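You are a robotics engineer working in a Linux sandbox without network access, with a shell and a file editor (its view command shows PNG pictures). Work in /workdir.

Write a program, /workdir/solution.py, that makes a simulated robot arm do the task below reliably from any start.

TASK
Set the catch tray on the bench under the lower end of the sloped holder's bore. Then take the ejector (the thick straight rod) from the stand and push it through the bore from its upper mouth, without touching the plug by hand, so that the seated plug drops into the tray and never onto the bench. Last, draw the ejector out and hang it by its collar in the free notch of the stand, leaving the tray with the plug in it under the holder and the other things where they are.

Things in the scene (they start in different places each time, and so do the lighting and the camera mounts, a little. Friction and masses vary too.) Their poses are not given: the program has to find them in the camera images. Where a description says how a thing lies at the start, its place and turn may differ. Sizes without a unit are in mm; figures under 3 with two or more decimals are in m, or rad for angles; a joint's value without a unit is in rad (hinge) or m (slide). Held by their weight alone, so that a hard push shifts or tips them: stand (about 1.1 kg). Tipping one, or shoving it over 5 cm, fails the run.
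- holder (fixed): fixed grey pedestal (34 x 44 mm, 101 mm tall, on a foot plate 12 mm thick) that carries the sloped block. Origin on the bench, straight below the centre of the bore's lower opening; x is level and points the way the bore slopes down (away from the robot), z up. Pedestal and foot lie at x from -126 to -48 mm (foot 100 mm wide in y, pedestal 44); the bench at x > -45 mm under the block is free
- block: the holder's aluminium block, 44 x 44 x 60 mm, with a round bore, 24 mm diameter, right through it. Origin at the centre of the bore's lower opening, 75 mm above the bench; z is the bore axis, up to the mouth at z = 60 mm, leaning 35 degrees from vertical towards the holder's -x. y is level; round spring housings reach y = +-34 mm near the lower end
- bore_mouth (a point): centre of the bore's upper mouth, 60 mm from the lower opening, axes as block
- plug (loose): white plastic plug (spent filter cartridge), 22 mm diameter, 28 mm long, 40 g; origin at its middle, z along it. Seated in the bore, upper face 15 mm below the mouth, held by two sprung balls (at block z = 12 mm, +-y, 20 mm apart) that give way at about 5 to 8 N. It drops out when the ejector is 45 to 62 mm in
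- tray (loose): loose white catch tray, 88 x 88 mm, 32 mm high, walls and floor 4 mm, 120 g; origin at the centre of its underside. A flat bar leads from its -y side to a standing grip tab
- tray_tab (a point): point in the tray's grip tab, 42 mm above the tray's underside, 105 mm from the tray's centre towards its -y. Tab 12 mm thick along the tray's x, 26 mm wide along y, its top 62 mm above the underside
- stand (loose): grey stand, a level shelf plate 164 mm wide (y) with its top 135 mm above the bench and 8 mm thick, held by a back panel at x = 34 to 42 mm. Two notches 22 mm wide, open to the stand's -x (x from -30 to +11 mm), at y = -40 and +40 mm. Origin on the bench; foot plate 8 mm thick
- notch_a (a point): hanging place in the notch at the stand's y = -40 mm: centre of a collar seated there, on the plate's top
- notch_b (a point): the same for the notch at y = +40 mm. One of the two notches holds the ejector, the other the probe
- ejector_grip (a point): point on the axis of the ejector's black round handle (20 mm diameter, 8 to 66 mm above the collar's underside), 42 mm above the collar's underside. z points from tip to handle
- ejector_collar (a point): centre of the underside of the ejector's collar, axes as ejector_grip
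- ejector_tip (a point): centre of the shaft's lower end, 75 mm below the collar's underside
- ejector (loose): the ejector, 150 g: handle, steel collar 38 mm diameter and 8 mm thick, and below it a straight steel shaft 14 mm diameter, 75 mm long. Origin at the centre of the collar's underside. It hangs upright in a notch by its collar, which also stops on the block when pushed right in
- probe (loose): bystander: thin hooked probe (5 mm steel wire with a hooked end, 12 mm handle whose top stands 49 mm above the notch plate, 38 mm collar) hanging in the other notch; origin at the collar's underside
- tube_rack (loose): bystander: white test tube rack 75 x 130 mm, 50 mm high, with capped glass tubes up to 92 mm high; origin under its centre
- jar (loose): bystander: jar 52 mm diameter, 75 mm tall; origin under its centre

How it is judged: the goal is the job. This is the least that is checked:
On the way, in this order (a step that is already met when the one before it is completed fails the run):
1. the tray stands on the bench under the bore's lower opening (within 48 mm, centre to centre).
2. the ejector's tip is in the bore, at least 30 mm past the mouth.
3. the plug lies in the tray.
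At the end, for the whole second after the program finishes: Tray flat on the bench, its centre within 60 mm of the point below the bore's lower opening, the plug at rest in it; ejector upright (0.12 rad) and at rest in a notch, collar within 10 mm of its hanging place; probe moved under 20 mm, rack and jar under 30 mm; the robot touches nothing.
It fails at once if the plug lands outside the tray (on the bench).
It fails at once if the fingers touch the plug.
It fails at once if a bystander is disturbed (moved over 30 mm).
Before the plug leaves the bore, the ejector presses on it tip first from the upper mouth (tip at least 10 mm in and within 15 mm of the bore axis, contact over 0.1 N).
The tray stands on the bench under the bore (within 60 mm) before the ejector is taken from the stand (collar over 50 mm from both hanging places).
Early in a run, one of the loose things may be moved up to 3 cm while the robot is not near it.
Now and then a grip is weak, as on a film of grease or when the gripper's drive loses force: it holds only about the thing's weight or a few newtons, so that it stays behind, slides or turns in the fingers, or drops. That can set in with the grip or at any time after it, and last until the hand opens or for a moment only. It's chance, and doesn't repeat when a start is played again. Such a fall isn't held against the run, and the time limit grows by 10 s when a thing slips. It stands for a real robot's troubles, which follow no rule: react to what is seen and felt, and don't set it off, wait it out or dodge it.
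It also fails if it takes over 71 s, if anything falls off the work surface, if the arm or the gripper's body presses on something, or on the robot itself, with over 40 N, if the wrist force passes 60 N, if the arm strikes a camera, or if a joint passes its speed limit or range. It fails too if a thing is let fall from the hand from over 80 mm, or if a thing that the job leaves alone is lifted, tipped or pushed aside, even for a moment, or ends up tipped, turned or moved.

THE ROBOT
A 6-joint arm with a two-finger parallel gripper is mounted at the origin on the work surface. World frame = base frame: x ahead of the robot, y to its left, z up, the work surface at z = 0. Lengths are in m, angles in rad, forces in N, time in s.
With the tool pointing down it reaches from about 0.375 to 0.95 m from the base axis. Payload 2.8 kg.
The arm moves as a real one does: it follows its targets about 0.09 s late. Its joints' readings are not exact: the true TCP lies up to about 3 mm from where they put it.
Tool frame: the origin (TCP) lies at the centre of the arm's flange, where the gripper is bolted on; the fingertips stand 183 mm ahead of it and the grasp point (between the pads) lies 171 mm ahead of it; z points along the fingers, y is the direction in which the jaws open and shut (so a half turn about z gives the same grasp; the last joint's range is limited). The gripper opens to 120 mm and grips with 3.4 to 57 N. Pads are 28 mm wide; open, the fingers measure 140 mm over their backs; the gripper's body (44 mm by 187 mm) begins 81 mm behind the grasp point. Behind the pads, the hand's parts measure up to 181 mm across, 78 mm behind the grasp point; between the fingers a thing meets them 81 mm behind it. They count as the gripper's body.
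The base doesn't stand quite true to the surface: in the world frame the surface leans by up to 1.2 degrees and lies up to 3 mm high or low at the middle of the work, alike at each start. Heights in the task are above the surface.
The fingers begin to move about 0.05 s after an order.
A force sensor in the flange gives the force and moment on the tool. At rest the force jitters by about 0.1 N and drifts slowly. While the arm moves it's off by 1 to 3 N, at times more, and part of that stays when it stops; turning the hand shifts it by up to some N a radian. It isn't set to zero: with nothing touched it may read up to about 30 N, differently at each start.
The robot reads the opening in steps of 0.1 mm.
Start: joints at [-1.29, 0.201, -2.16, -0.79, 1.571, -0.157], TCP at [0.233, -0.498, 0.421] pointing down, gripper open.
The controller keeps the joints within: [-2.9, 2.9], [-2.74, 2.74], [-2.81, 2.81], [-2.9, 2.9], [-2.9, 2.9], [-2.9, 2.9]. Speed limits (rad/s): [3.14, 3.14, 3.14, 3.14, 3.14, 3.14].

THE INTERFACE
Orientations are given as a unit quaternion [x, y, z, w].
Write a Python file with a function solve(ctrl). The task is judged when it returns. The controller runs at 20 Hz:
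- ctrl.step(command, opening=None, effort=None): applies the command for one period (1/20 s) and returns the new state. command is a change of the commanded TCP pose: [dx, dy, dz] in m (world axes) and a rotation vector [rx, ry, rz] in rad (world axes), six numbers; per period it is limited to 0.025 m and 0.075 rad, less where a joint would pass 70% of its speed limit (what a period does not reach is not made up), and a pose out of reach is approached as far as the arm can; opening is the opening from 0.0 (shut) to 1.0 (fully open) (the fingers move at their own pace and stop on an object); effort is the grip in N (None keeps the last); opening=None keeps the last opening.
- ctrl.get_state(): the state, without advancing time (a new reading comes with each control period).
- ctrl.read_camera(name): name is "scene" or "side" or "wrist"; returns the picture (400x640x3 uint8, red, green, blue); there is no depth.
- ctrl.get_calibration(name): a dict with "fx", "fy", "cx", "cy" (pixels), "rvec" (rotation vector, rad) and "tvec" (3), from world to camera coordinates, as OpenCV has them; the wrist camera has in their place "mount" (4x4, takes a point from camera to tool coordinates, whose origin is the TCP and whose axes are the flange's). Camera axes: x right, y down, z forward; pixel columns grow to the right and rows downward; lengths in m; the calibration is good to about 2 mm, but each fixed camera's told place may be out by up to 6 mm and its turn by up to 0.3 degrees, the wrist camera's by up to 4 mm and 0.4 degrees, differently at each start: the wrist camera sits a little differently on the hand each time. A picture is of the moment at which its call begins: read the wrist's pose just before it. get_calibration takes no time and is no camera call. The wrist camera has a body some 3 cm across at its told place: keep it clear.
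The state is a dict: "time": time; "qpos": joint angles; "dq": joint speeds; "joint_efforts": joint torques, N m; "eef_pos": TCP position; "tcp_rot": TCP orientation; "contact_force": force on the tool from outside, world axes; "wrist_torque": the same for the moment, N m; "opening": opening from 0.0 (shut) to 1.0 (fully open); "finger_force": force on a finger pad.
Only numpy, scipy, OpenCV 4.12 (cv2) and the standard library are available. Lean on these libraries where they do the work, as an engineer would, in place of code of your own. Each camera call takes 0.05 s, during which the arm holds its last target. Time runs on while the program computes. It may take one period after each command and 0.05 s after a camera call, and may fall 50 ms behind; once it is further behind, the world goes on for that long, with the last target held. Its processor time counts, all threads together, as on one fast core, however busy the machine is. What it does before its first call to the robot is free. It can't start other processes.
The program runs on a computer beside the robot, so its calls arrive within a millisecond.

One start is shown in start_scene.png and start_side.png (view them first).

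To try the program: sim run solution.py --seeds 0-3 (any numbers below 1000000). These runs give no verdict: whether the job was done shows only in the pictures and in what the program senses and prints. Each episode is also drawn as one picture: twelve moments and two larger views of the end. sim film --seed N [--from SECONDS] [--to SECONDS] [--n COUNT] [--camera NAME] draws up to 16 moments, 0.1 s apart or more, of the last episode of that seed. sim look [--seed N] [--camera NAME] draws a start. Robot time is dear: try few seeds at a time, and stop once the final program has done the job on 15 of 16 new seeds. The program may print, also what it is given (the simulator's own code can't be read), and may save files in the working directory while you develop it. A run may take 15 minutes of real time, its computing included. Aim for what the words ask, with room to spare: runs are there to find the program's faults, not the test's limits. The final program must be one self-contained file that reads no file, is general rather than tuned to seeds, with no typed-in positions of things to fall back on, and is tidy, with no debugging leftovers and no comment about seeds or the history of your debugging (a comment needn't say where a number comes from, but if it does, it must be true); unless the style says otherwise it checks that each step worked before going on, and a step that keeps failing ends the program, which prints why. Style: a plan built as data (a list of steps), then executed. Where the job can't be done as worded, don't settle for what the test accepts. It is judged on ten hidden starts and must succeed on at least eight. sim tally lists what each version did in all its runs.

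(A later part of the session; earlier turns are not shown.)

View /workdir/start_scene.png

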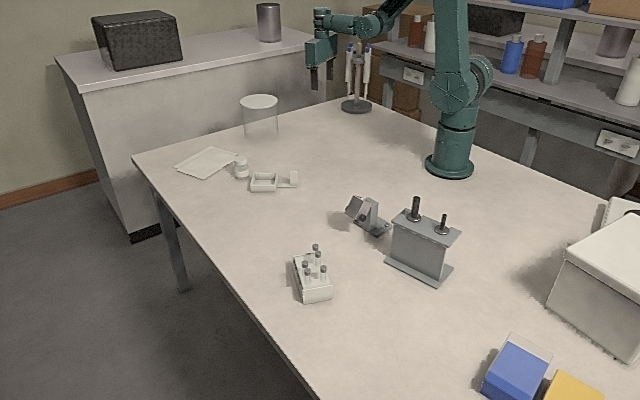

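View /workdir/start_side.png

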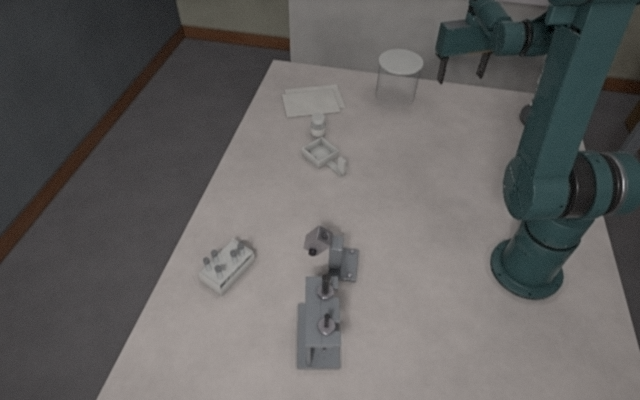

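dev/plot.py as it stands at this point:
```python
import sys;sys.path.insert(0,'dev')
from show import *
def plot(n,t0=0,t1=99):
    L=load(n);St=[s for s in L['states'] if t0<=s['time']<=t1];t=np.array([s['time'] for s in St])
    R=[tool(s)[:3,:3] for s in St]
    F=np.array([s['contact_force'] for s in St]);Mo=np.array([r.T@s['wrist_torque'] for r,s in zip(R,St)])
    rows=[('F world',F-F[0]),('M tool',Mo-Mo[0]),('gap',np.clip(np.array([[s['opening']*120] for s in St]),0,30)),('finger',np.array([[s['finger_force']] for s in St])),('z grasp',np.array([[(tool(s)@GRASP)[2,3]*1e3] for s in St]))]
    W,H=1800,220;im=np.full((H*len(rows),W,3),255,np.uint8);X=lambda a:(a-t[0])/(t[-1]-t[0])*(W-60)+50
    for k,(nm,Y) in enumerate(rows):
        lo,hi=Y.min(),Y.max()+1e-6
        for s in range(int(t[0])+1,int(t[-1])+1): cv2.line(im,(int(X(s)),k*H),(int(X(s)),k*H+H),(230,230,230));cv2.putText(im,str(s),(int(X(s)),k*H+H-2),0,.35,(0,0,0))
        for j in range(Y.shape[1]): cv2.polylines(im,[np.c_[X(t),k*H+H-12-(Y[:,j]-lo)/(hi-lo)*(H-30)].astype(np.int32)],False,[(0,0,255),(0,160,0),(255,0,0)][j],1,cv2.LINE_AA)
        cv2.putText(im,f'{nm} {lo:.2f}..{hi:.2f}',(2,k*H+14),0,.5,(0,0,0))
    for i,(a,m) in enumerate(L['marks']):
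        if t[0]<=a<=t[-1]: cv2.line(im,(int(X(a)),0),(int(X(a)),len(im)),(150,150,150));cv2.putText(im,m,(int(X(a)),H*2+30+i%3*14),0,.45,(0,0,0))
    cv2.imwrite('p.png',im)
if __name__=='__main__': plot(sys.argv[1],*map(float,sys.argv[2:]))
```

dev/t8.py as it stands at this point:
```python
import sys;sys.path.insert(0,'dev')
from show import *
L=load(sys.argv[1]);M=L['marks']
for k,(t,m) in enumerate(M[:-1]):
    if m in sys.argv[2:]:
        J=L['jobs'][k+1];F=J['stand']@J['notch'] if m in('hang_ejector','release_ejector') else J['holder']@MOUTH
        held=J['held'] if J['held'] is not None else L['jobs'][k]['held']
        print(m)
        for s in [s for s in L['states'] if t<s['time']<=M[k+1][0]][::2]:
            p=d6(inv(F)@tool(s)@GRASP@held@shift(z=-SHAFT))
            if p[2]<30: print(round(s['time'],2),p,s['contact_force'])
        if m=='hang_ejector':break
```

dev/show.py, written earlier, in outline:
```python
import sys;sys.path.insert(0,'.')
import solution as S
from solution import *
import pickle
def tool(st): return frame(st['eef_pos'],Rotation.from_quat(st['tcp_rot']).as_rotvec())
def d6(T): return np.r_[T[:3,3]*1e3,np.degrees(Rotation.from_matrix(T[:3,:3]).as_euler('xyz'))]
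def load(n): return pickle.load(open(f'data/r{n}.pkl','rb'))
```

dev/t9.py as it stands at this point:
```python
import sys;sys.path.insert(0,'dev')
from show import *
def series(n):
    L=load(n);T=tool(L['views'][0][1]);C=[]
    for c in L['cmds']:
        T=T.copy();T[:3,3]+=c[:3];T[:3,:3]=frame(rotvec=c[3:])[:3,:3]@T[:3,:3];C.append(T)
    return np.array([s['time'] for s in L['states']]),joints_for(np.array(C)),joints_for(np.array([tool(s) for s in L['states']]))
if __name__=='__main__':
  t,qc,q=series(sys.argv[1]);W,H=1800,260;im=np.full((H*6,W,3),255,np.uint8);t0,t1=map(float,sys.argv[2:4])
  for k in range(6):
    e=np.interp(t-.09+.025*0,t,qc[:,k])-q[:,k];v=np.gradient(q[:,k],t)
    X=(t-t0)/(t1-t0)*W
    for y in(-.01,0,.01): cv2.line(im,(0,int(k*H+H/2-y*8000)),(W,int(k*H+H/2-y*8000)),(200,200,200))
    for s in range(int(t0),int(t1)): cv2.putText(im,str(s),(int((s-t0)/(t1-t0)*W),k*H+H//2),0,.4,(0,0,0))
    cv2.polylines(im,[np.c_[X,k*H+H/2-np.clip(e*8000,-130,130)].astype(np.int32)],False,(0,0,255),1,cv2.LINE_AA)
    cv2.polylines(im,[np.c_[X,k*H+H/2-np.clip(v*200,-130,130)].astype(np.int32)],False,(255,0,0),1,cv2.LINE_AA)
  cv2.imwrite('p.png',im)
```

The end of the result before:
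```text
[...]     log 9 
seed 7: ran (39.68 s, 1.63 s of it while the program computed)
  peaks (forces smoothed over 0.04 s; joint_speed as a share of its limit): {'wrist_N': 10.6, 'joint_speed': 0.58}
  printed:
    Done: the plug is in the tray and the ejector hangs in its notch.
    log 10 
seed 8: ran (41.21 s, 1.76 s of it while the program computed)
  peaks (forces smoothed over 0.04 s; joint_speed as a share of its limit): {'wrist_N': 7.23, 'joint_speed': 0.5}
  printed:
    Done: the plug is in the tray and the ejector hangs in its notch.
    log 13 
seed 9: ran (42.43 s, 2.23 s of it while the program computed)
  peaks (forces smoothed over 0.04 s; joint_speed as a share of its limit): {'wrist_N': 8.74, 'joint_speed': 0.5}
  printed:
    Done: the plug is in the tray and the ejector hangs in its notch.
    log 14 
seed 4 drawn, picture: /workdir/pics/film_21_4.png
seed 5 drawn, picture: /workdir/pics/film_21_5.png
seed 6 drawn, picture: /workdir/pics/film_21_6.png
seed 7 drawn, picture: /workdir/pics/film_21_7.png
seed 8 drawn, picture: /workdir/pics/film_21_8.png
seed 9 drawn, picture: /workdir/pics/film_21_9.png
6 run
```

```bash
cd /workdir; python3 dev/show.py 11 | grep -E "HOLDER" ; python3 dev/plot.py 11 20 33; cp p.png p1.png;  python3 dev/show.py 12 | grep -E "HOLDER" | head -12;  python3 dev/t8.py 11 enter_bore | head -30; cat > dev/t16.py <<'E'
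import sys;sys.path.insert(0,'dev')
from show import *
cv2.imwrite('m.png',np.vstack([np.hstack([overlay(load(n),i,3)[100:900,a:a+950] for n,i,a in row]) for row in([(11,1,600),(12,1,600)],[(11,4,500),(11,8,500)])]))
E
python3 dev/t16.py
```

View /workdir/m.png

```text
1 2.3 find_fixtures HOLDER [833.5 197.9   1.9   0.   -0.   -0.3] 0.77 moved [ 1.  -2.1  1.9]
1 2.3 find_fixtures HOLDER [835.1 197.9  -1.2   0.   -0.   -0.3] 0.73 moved [ 0.4 -2.3  1.8]
1 2.3 find_fixtures HOLDER [831.9 197.8   5.    0.   -0.   -0.4] 0.79 moved [ 1.5 -2.   2. ]
1 2.3 find_fixtures HOLDER [544.8 -65.   -1.   -0.3   0.2 -14.3] 0.81 moved [-0.2 -0.  -1. ]
1 2.3 find_fixtures HOLDER [545.2 -65.8  -2.9  -0.3   0.2 -14.3] 0.81 moved [-0.5  0.3  0.1]
1 2.3 find_fixtures HOLDER [544.4 -64.4   0.7  -0.3   0.1 -14.3] 0.8 moved [ 0.1 -0.5 -2.3]
1 2.3 find_fixtures HOLDER [834.  224.5   1.6   0.   -0.   -0.9] 0.71 moved [ 1.5 -0.5  1.6]
1 2.3 find_fixtures HOLDER [835.5 225.1  -1.4   0.   -0.   -0.9] 0.66 moved [ 0.8 -0.3  1.6]
1 2.3 find_fixtures HOLDER [832.5 224.    4.4   0.   -0.   -0.9] 0.72 moved [ 2.2 -0.7  1.4]
1 2.3 find_fixtures HOLDER [347.2 418.5  -0.4  -0.   -0.    0.3] 0.34 moved [-0.3 -4.  -0.4]
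1 2.3 find_fixtures HOLDER [346.2 417.6  -3.4  -0.   -0.    0.3] 0.35 moved [-1.  -6.3 -0.4]
1 2.3 find_fixtures HOLDER [348.1 418.4   2.7  -0.   -0.    0.2] 0.34 moved [ 0.3 -2.7 -0.3]
4 16.1 check_tray HOLDER [545.  -65.2  -1.   -0.5   0.4 -14.2] 0.84 moved [-1.  -2.3 -1. ]
4 16.1 check_tray HOLDER [544.7 -65.1  -1.4  -0.5   0.4 -14.2] 0.85 moved [-0.2 -2.7  1.6]
4 16.1 check_tray HOLDER [545.2 -65.3  -0.7  -0.5   0.4 -14.2] 0.86 moved [-1.8 -2.  -3.7]
8 24.5 line_up HOLDER [543.6 -65.4  -0.8  -0.5   0.3 -14.4] 0.77 moved [-1.6 -0.1 -0.1]
9 27.3 line_up HOLDER [544.  -65.5  -1.1  -0.6   0.3 -14.4] 0.77 moved [ 0.4 -0.1 -0.2]
10 28.2 line_up HOLDER [543.9 -65.4  -0.6  -0.5   0.4 -14.4] 0.81 moved [-0.1  0.1  0.4]
15 43.5 check_plug HOLDER [545.1 -65.2  -0.8  -0.4   0.3 -14.2] 0.85 moved [-0.6 -0.9 -0.2]
15 43.5 check_plug HOLDER [544.9 -65.2  -1.2  -0.4   0.3 -14.2] 0.85 moved [ 0.2 -1.3  2.5]
15 43.5 check_plug HOLDER [545.4 -65.3  -0.5  -0.4   0.3 -14.2] 0.85 moved [-1.4 -0.5 -2.8]
1 2.4 find_fixtures HOLDER [863.3 206.    1.    0.   -0.   10.7] 0.71 moved [0.8 1.  1. ]
1 2.4 find_fixtures HOLDER [865.1 206.4  -2.2   0.   -0.   10.7] 0.7 moved [0.3 1.1 0.8]
1 2.4 find_fixtures HOLDER [861.7 205.5   4.    0.   -0.   10.7] 0.73 moved [1.5 0.8 1. ]
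1 2.4 find_fixtures HOLDER [352.5 422.9  -0.4  -0.   -0.   -0.1] 0.36 moved [-0.  -4.6 -0.4]
1 2.4 find_fixtures HOLDER [351.6 424.   -3.3  -0.   -0.   -0.1] 0.36 moved [-0.7 -4.9 -0.3]
1 2.4 find_fixtures HOLDER [353.3 420.9   2.6  -0.   -0.   -0.1] 0.36 moved [ 0.6 -5.2 -0.4]
1 2.4 find_fixtures HOLDER [869.1 175.9   0.7  -0.   -0.   10.5] 0.85 moved [-0.9  0.9  0.7]
1 2.4 find_fixtures HOLDER [870.5 176.   -1.8  -0.   -0.   10.6] 0.83 moved [-1.9  0.9  1.2]
1 2.4 find_fixtures HOLDER [867.8 175.8   3.   -0.   -0.   10.5] 0.85 moved [ 0.1  0.9 -0. ]
1 2.4 find_fixtures HOLDER [352.8 412.4   0.8  -0.    0.1  -0.1] 0.35 moved [0.3 2.4 0.8]
1 2.4 find_fixtures HOLDER [351.9 414.1  -2.2  -0.1   0.   -0. ] 0.34 moved [-0.3  2.8  0.8]
1 2.4 find_fixtures HOLDER [353.6 411.2   3.5  -0.    0.   -0.2] 0.37 moved [0.9 2.5 0.5]
enter_bore
24.64 [-0.4 -1.  22.2  0.1  0.6  0. ] [-14.4  -2.3  -6.8]
24.74 [ 0.1 -1.  21.7  0.1  0.5  0. ] [-14.3  -2.2  -5.8]
24.84 [-0.1 -1.  19.1  0.1  0.4  0. ] [-14.6  -2.8  -5.8]
24.94 [-1.2 -1.  15.1  0.1  0.4  0. ] [-15.   -2.8  -6.2]
25.04 [-2.1 -1.2 11.3  0.1  0.3 -0.2] [-14.3  -2.8  -6. ]
25.14 [-2.6 -1.4  9.3  0.   0.3 -0.2] [-14.   -2.2  -6.3]
25.24 [-2.  -0.8  9.5 -0.   0.2 -0.1] [-14.5  -2.4  -5.8]
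25.34 [-2.2 -0.1  9.5 -0.   0.2 -0. ] [-15.   -2.9  -6.7]
25.44 [-2.2  0.4  9.6 -0.   0.2  0. ] [-14.7  -3.   -6.3]
25.54 [-2.1  0.6  9.6  0.   0.2  0.1] [-14.6  -3.1  -6.1]
25.64 [-0.7  0.5  9.6 -0.   0.1  0.1] [-13.9  -2.5  -6.5]
25.74 [ 0.2  0.5  9.6 -0.  -0.   0.1] [-14.3  -2.5  -6.3]
25.84 [ 3.9  0.6  9.4  0.  -0.5  0.1] [-14.3  -2.5  -5.1]
25.94 [ 3.4  0.5  5.2  0.  -0.4  0.1] [-14.1  -1.6  -5.8]
26.04 [ 1.5  0.5  0.1 -0.  -0.1  0.1] [-13.8  -2.3  -5.8]
26.14 [ 6.2  0.5 -1.8 -0.  -0.9  0.1] [-37.2   4.8  31.4]
26.24 [ 7.3  0.5 -2.  -0.  -1.   0.1] [-28.5   1.7  17.6]
26.34 [ 7.   0.4 -1.7 -0.  -0.9  0.1] [-22.8   0.2   4.9]
26.44 [ 6.3  0.4 -1.6 -0.  -0.8  0.1] [-20.1  -0.9   1.4]
26.54 [ 4.8  0.2 -0.7 -0.  -0.5  0.1] [-14.7  -2.9  -7.1]
26.64 [ 4.3  0.3  3.2 -0.  -0.4  0.1] [-14.2  -2.7  -6.4]
26.74 [ 1.8  0.4  8.3 -0.  -0.2  0.1] [-14.1  -2.   -6.4]
26.84 [ 0.4  0.5 13.  -0.  -0.1  0.1] [-14.2  -2.4  -6.7]
26.94 [-0.6  0.6 17.  -0.   0.   0.1] [-14.7  -2.3  -6.7]
27.04 [-0.9  0.6 20.3  0.   0.1  0.1] [-14.5  -2.2  -6.1]
27.14 [-1.2  0.7 22.   0.   0.1  0.1] [-14.3  -1.7  -5.9]
27.24 [-1.3  0.6 22.4  0.   0.1  0. ] [-13.9  -2.   -5.7]
27.34 [-1.3 -0.2 22.3 -0.   0.1 -0. ] [-13.5  -2.1  -5.4]
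enter_bore
```

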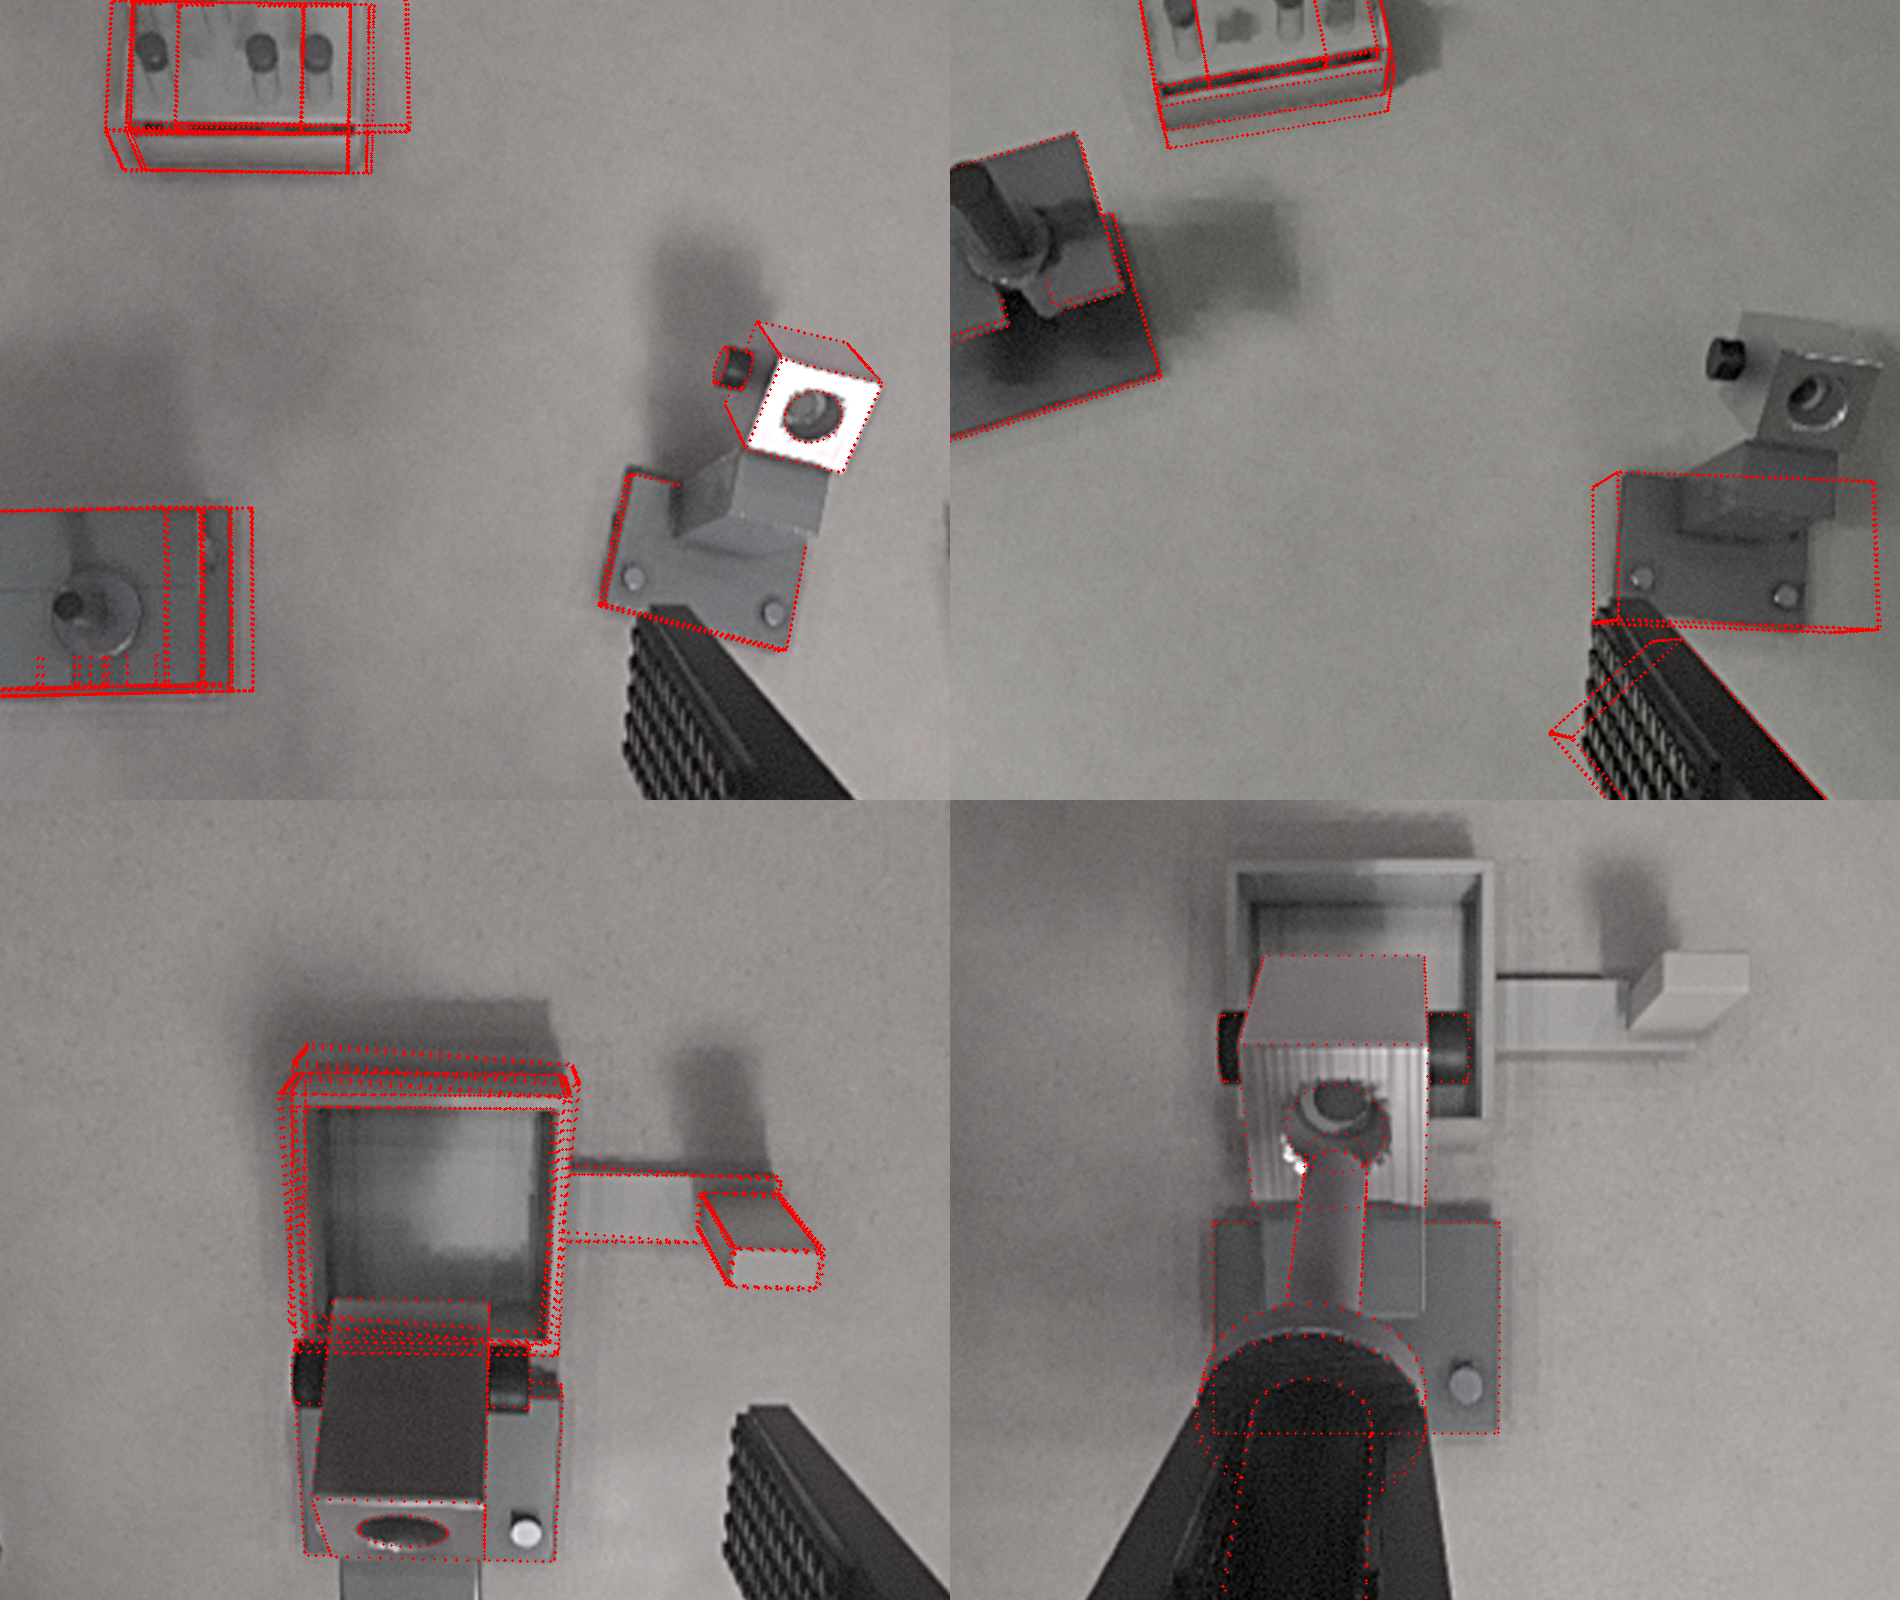

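```bash
cd /workdir; cat > dev/t17.py <<'E'
import sys;sys.path.insert(0,'dev')
from t9 import *
t,qc,q=series(11);L=load(11);tau=np.array([s['joint_efforts'] for s in L['states']]);qr=np.array([s['qpos'] for s in L['states']])
i0=np.searchsorted(t,24.3)
for i in range(i0,i0+42): print(f'{t[i]:.2f}','cmd',(qc[i,:4]-q[i0,:4])*1e3,'q',(q[i,:4]-q[i0,:4])*1e3,'e',(.2*qc[i-1,:4]+.8*qc[i-2,:4]-q[i,:4])*1e3,'tau',tau[i,:4])
E
python3 dev/t17.py; which gcc cc; python3 -c "import numba"
```

```text
24.31 cmd [-3.   5.5 -3.4  1.2] q [0. 0. 0. 0.] e [-2.7  5.4 -3.4  0.9] tau [-9.9  0.2  2.5 -7.4]
24.36 cmd [-3.   5.3 -3.3  1.6] q [-0.9  1.  -0.9 -0.6] e [-2.   4.5 -2.6  1.5] tau [-9.8  0.2  2.6 -7.4]
24.41 cmd [-2.9  5.  -3.   2.2] q [-1.6  1.8 -1.3 -0.9] e [-1.4  3.7 -2.1  2.2] tau [-9.7  0.3  2.4 -7.4]
24.46 cmd [-2.7  4.6 -2.7  2.7] q [-2.1  2.4 -1.5 -1. ] e [-0.9  2.9 -1.7  2.7] tau [-9.7  0.2  2.3 -7.4]
24.64 cmd [-2.4  6.9 -2.4  0.2] q [-2.9  3.5 -1.6 -0.5] e [ 0.1  1.4 -1.3  2.8] tau [-9.7  2.7  1.9 -7.7]
24.69 cmd [-1.9 11.9 -2.2 -5.4] q [-2.8  4.7 -2.1 -2. ] e [ 0.2  0.4 -0.6  4.2] tau [-9.2  5.   2.9 -7.9]
24.74 cmd [ -1.4  19.6  -2.  -14. ] q [-2.9  7.6 -1.7 -6.6] e [ 0.6  0.3 -0.7  5.7] tau [-7.8  7.4  2.9 -7.5]
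24.79 cmd [ -0.9  30.1  -1.9 -25.6] q [ -2.8  13.3  -1.8 -13.3] e [ 1.   0.1 -0.4  6.2] tau [-6.   8.3  3.1 -7.6]
24.84 cmd [ -0.3  40.6  -1.6 -37. ] q [ -2.9  21.9  -1.8 -22.4] e [ 1.5 -0.2 -0.2  6.1] tau [-3.9  6.3  3.4 -7.6]
24.89 cmd [  0.3  51.2  -1.4 -48.5] q [ -2.9  32.5  -1.7 -33.3] e [ 2.2 -0.3 -0.2  5.4] tau [-1.4  3.   3.8 -7.5]
24.94 cmd [  1.   61.5  -1.1 -59.7] q [ -2.9  43.6  -1.7 -44.4] e [ 2.8 -0.8  0.1  5.1] tau [ 1.4  1.2  4.3 -7.6]
24.99 cmd [  1.6  69.   -0.8 -68. ] q [ -2.9  54.5  -1.6 -55.7] e [ 3.4 -1.2  0.3  4.9] tau [ 4.5 -1.8  5.  -7.5]
25.04 cmd [  2.2  73.7  -0.5 -73.3] q [ -3.   64.1  -1.5 -65.5] e [ 4.1 -1.2  0.5  4.1] tau [ 7.9 -5.1  5.7 -7.4]
25.09 cmd [  2.7  75.7  -0.2 -75.8] q [ -3.   71.2  -1.6 -72.6] e [ 4.7 -1.3  0.9  3.6] tau [11.5 -6.8  6.6 -7.5]
25.14 cmd [  3.2  75.4   0.1 -75.7] q [ -2.7  75.4  -1.4 -77.3] e [ 5.  -1.3  1.   3.5] tau [11.2 -7.2  7.6 -7.4]
25.19 cmd [  3.7  75.    0.3 -75.7] q [ -1.7  76.6  -1.5 -79.3] e [ 4.5 -1.   1.4  3.6] tau [10.7 -5.1  8.6 -7.4]
25.24 cmd [  4.1  74.8   0.6 -75.7] q [ -0.5  76.3  -1.4 -80.2] e [ 3.8 -1.   1.5  4.5] tau [10.1 -7.6  9.8 -7.3]
25.29 cmd [  4.3  74.6   0.8 -75.6] q [  0.6  76.5  -1.3 -80.5] e [ 3.2 -1.5  1.7  4.8] tau [ 10.  -10.3  11.1  -7.3]
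25.34 cmd [  4.4  74.4   1.1 -75.5] q [  1.6  76.5  -1.6 -80.4] e [ 2.5 -1.7  2.2  4.7] tau [  9.9 -12.7  12.5  -7.2]
25.39 cmd [  4.4  74.1   1.3 -75.4] q [  2.3  76.4  -1.3 -80.5] e [ 2.  -1.9  2.2  4.9] tau [  9.8 -15.2  13.9  -7.1]
25.44 cmd [  4.4  73.9   1.6 -75.2] q [  2.8  76.4  -1.5 -80.4] e [ 1.6 -2.1  2.6  5. ] tau [  9.9 -17.7  15.5  -7. ]
25.49 cmd [  4.3  73.7   1.8 -75.1] q [  3.2  76.5  -1.5 -80.4] e [ 1.3 -2.4  2.8  5.1] tau [  9.9 -20.4  17.2  -6.8]
25.54 cmd [  4.1  73.5   2.1 -75. ] q [  3.3  76.4  -1.4 -80.5] e [ 1.  -2.5  3.   5.3] tau [ 10.  -23.3  17.6  -6.7]
25.59 cmd [  3.9  73.3   2.3 -74.9] q [  3.4  76.5  -0.6 -80.3] e [ 0.9 -2.9  2.5  5.3] tau [  9.9 -26.3  17.3  -6.5]
25.64 cmd [  3.8  73.    2.5 -74.7] q [  3.3  76.4   0.6 -80.5] e [ 0.8 -3.   1.6  5.6] tau [  9.5 -29.5  16.5  -6.3]
25.69 cmd [  3.6  76.    3.1 -77.2] q [  3.4  76.5   1.4 -80.4] e [ 0.5 -3.3  1.   5.6] tau [  9.  -28.4  16.6  -6.3]
25.74 cmd [  3.4  82.1   4.3 -82.2] q [  3.3  76.5   2.  -80.4] e [ 0.4 -2.8  0.6  5.2] tau [  8.5 -12.7  17.2  -7.6]
25.79 cmd [  3.3  91.4   6.  -89.7] q [  3.4  76.7   2.7 -82.3] e [0.2 0.5 0.6 4.2] tau [ 8.   8.1 17.7 -8. ]
25.84 cmd [  3.2 101.    7.8 -97.2] q [  3.5  80.3   4.7 -89.5] e [-0.1  3.6 -0.   5.8] tau [ 7.3 10.4 17.  -7.1]
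25.89 cmd [   3.   111.     9.7 -104.5] q [  3.3  89.    6.9 -96.5] e [-0.   4.3 -0.5  5.3] tau [ 6.5  5.  16.  -7.3]
25.94 cmd [   2.9  121.    11.5 -111.7] q [   3.4   99.5    8.7 -103. ] e [-0.3  3.5 -0.4  4.4] tau [ 5.7  1.4 16.6 -7.6]
25.99 cmd [   2.7  130.8   13.3 -118.9] q [   3.3  110.6   10.5 -110.2] e [-0.3  2.4 -0.5  4.3] tau [ 4.9 -0.5 16.6 -7.6]
26.04 cmd [   2.6  140.3   15.3 -126. ] q [   3.4  121.6   12.4 -117.5] e [-0.5  1.4 -0.5  4.4] tau [ 4.  -1.5 16.4 -7.6]
26.09 cmd [   2.5  149.6   17.3 -133. ] q [   3.6  130.4   13.6 -129.9] e [-0.8  2.2  0.2  9.6] tau [ 3.2  1.8 17.5 -4.7]
26.14 cmd [   3.2  140.3   15.6 -129.1] q [   3.8  137.9   15.3 -143.8] e [-1.2  4.3  0.4 16.4] tau [ 3.9 -3.5 16.6 -1.8]
26.19 cmd [   4.  131.   14. -125.] q [   3.6  140.4   17.1 -147.4] e [-1.   7.4 -0.2 15.2] tau [  6.5 -22.2  13.8  -1.7]
26.24 cmd [   4.  131.   14. -125.] q [   3.7  139.4   16.5 -146.1] e [-0.3 -0.9 -1.2 17.9] tau [  8.1 -30.8  12.3  -0.2]
26.29 cmd [   4.  131.   14. -125.] q [   3.7  137.6   16.3 -143.6] e [ 0.4 -6.6 -2.3 18.6] tau [  7.8 -28.4  12.1   0.3]
26.34 cmd [   4.   128.7   13.3 -122.2] q [   3.5  137.2   16.4 -143. ] e [ 0.5 -6.1 -2.4 18. ] tau [  7.5 -33.3  11.8  -0.1]
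26.39 cmd [   3.9  124.8   12.3 -118.1] q [   3.5  136.5   16.5 -141.6] e [ 0.5 -6.  -2.6 17.1] tau [  7.2 -36.1  10.4   0.1]
26.44 cmd [   3.8  119.4   10.9 -112.9] q [   3.5  134.6   16.5 -137.7] e [ 0.5 -6.7 -3.4 16.3] tau [  6.9 -37.7   8.3  -0.3]
26.49 cmd [   3.7  112.3    9.1 -106.4] q [   3.4  131.4   16.5 -131.6] e [ 0.5 -7.7 -4.5 14.5] tau [  6.7 -40.1   5.5  -1. ]
which: no gcc in (/usr/local/sbin:/usr/local/bin:/usr/sbin:/usr/bin:/sbin:/bin)
which: no cc in (/usr/local/sbin:/usr/local/bin:/usr/sbin:/usr/bin:/sbin:/bin)
Traceback (most recent call last):
  File "<string>", line 1, in <module>
    import numba
ModuleNotFoundError: No module named 'numba'
```

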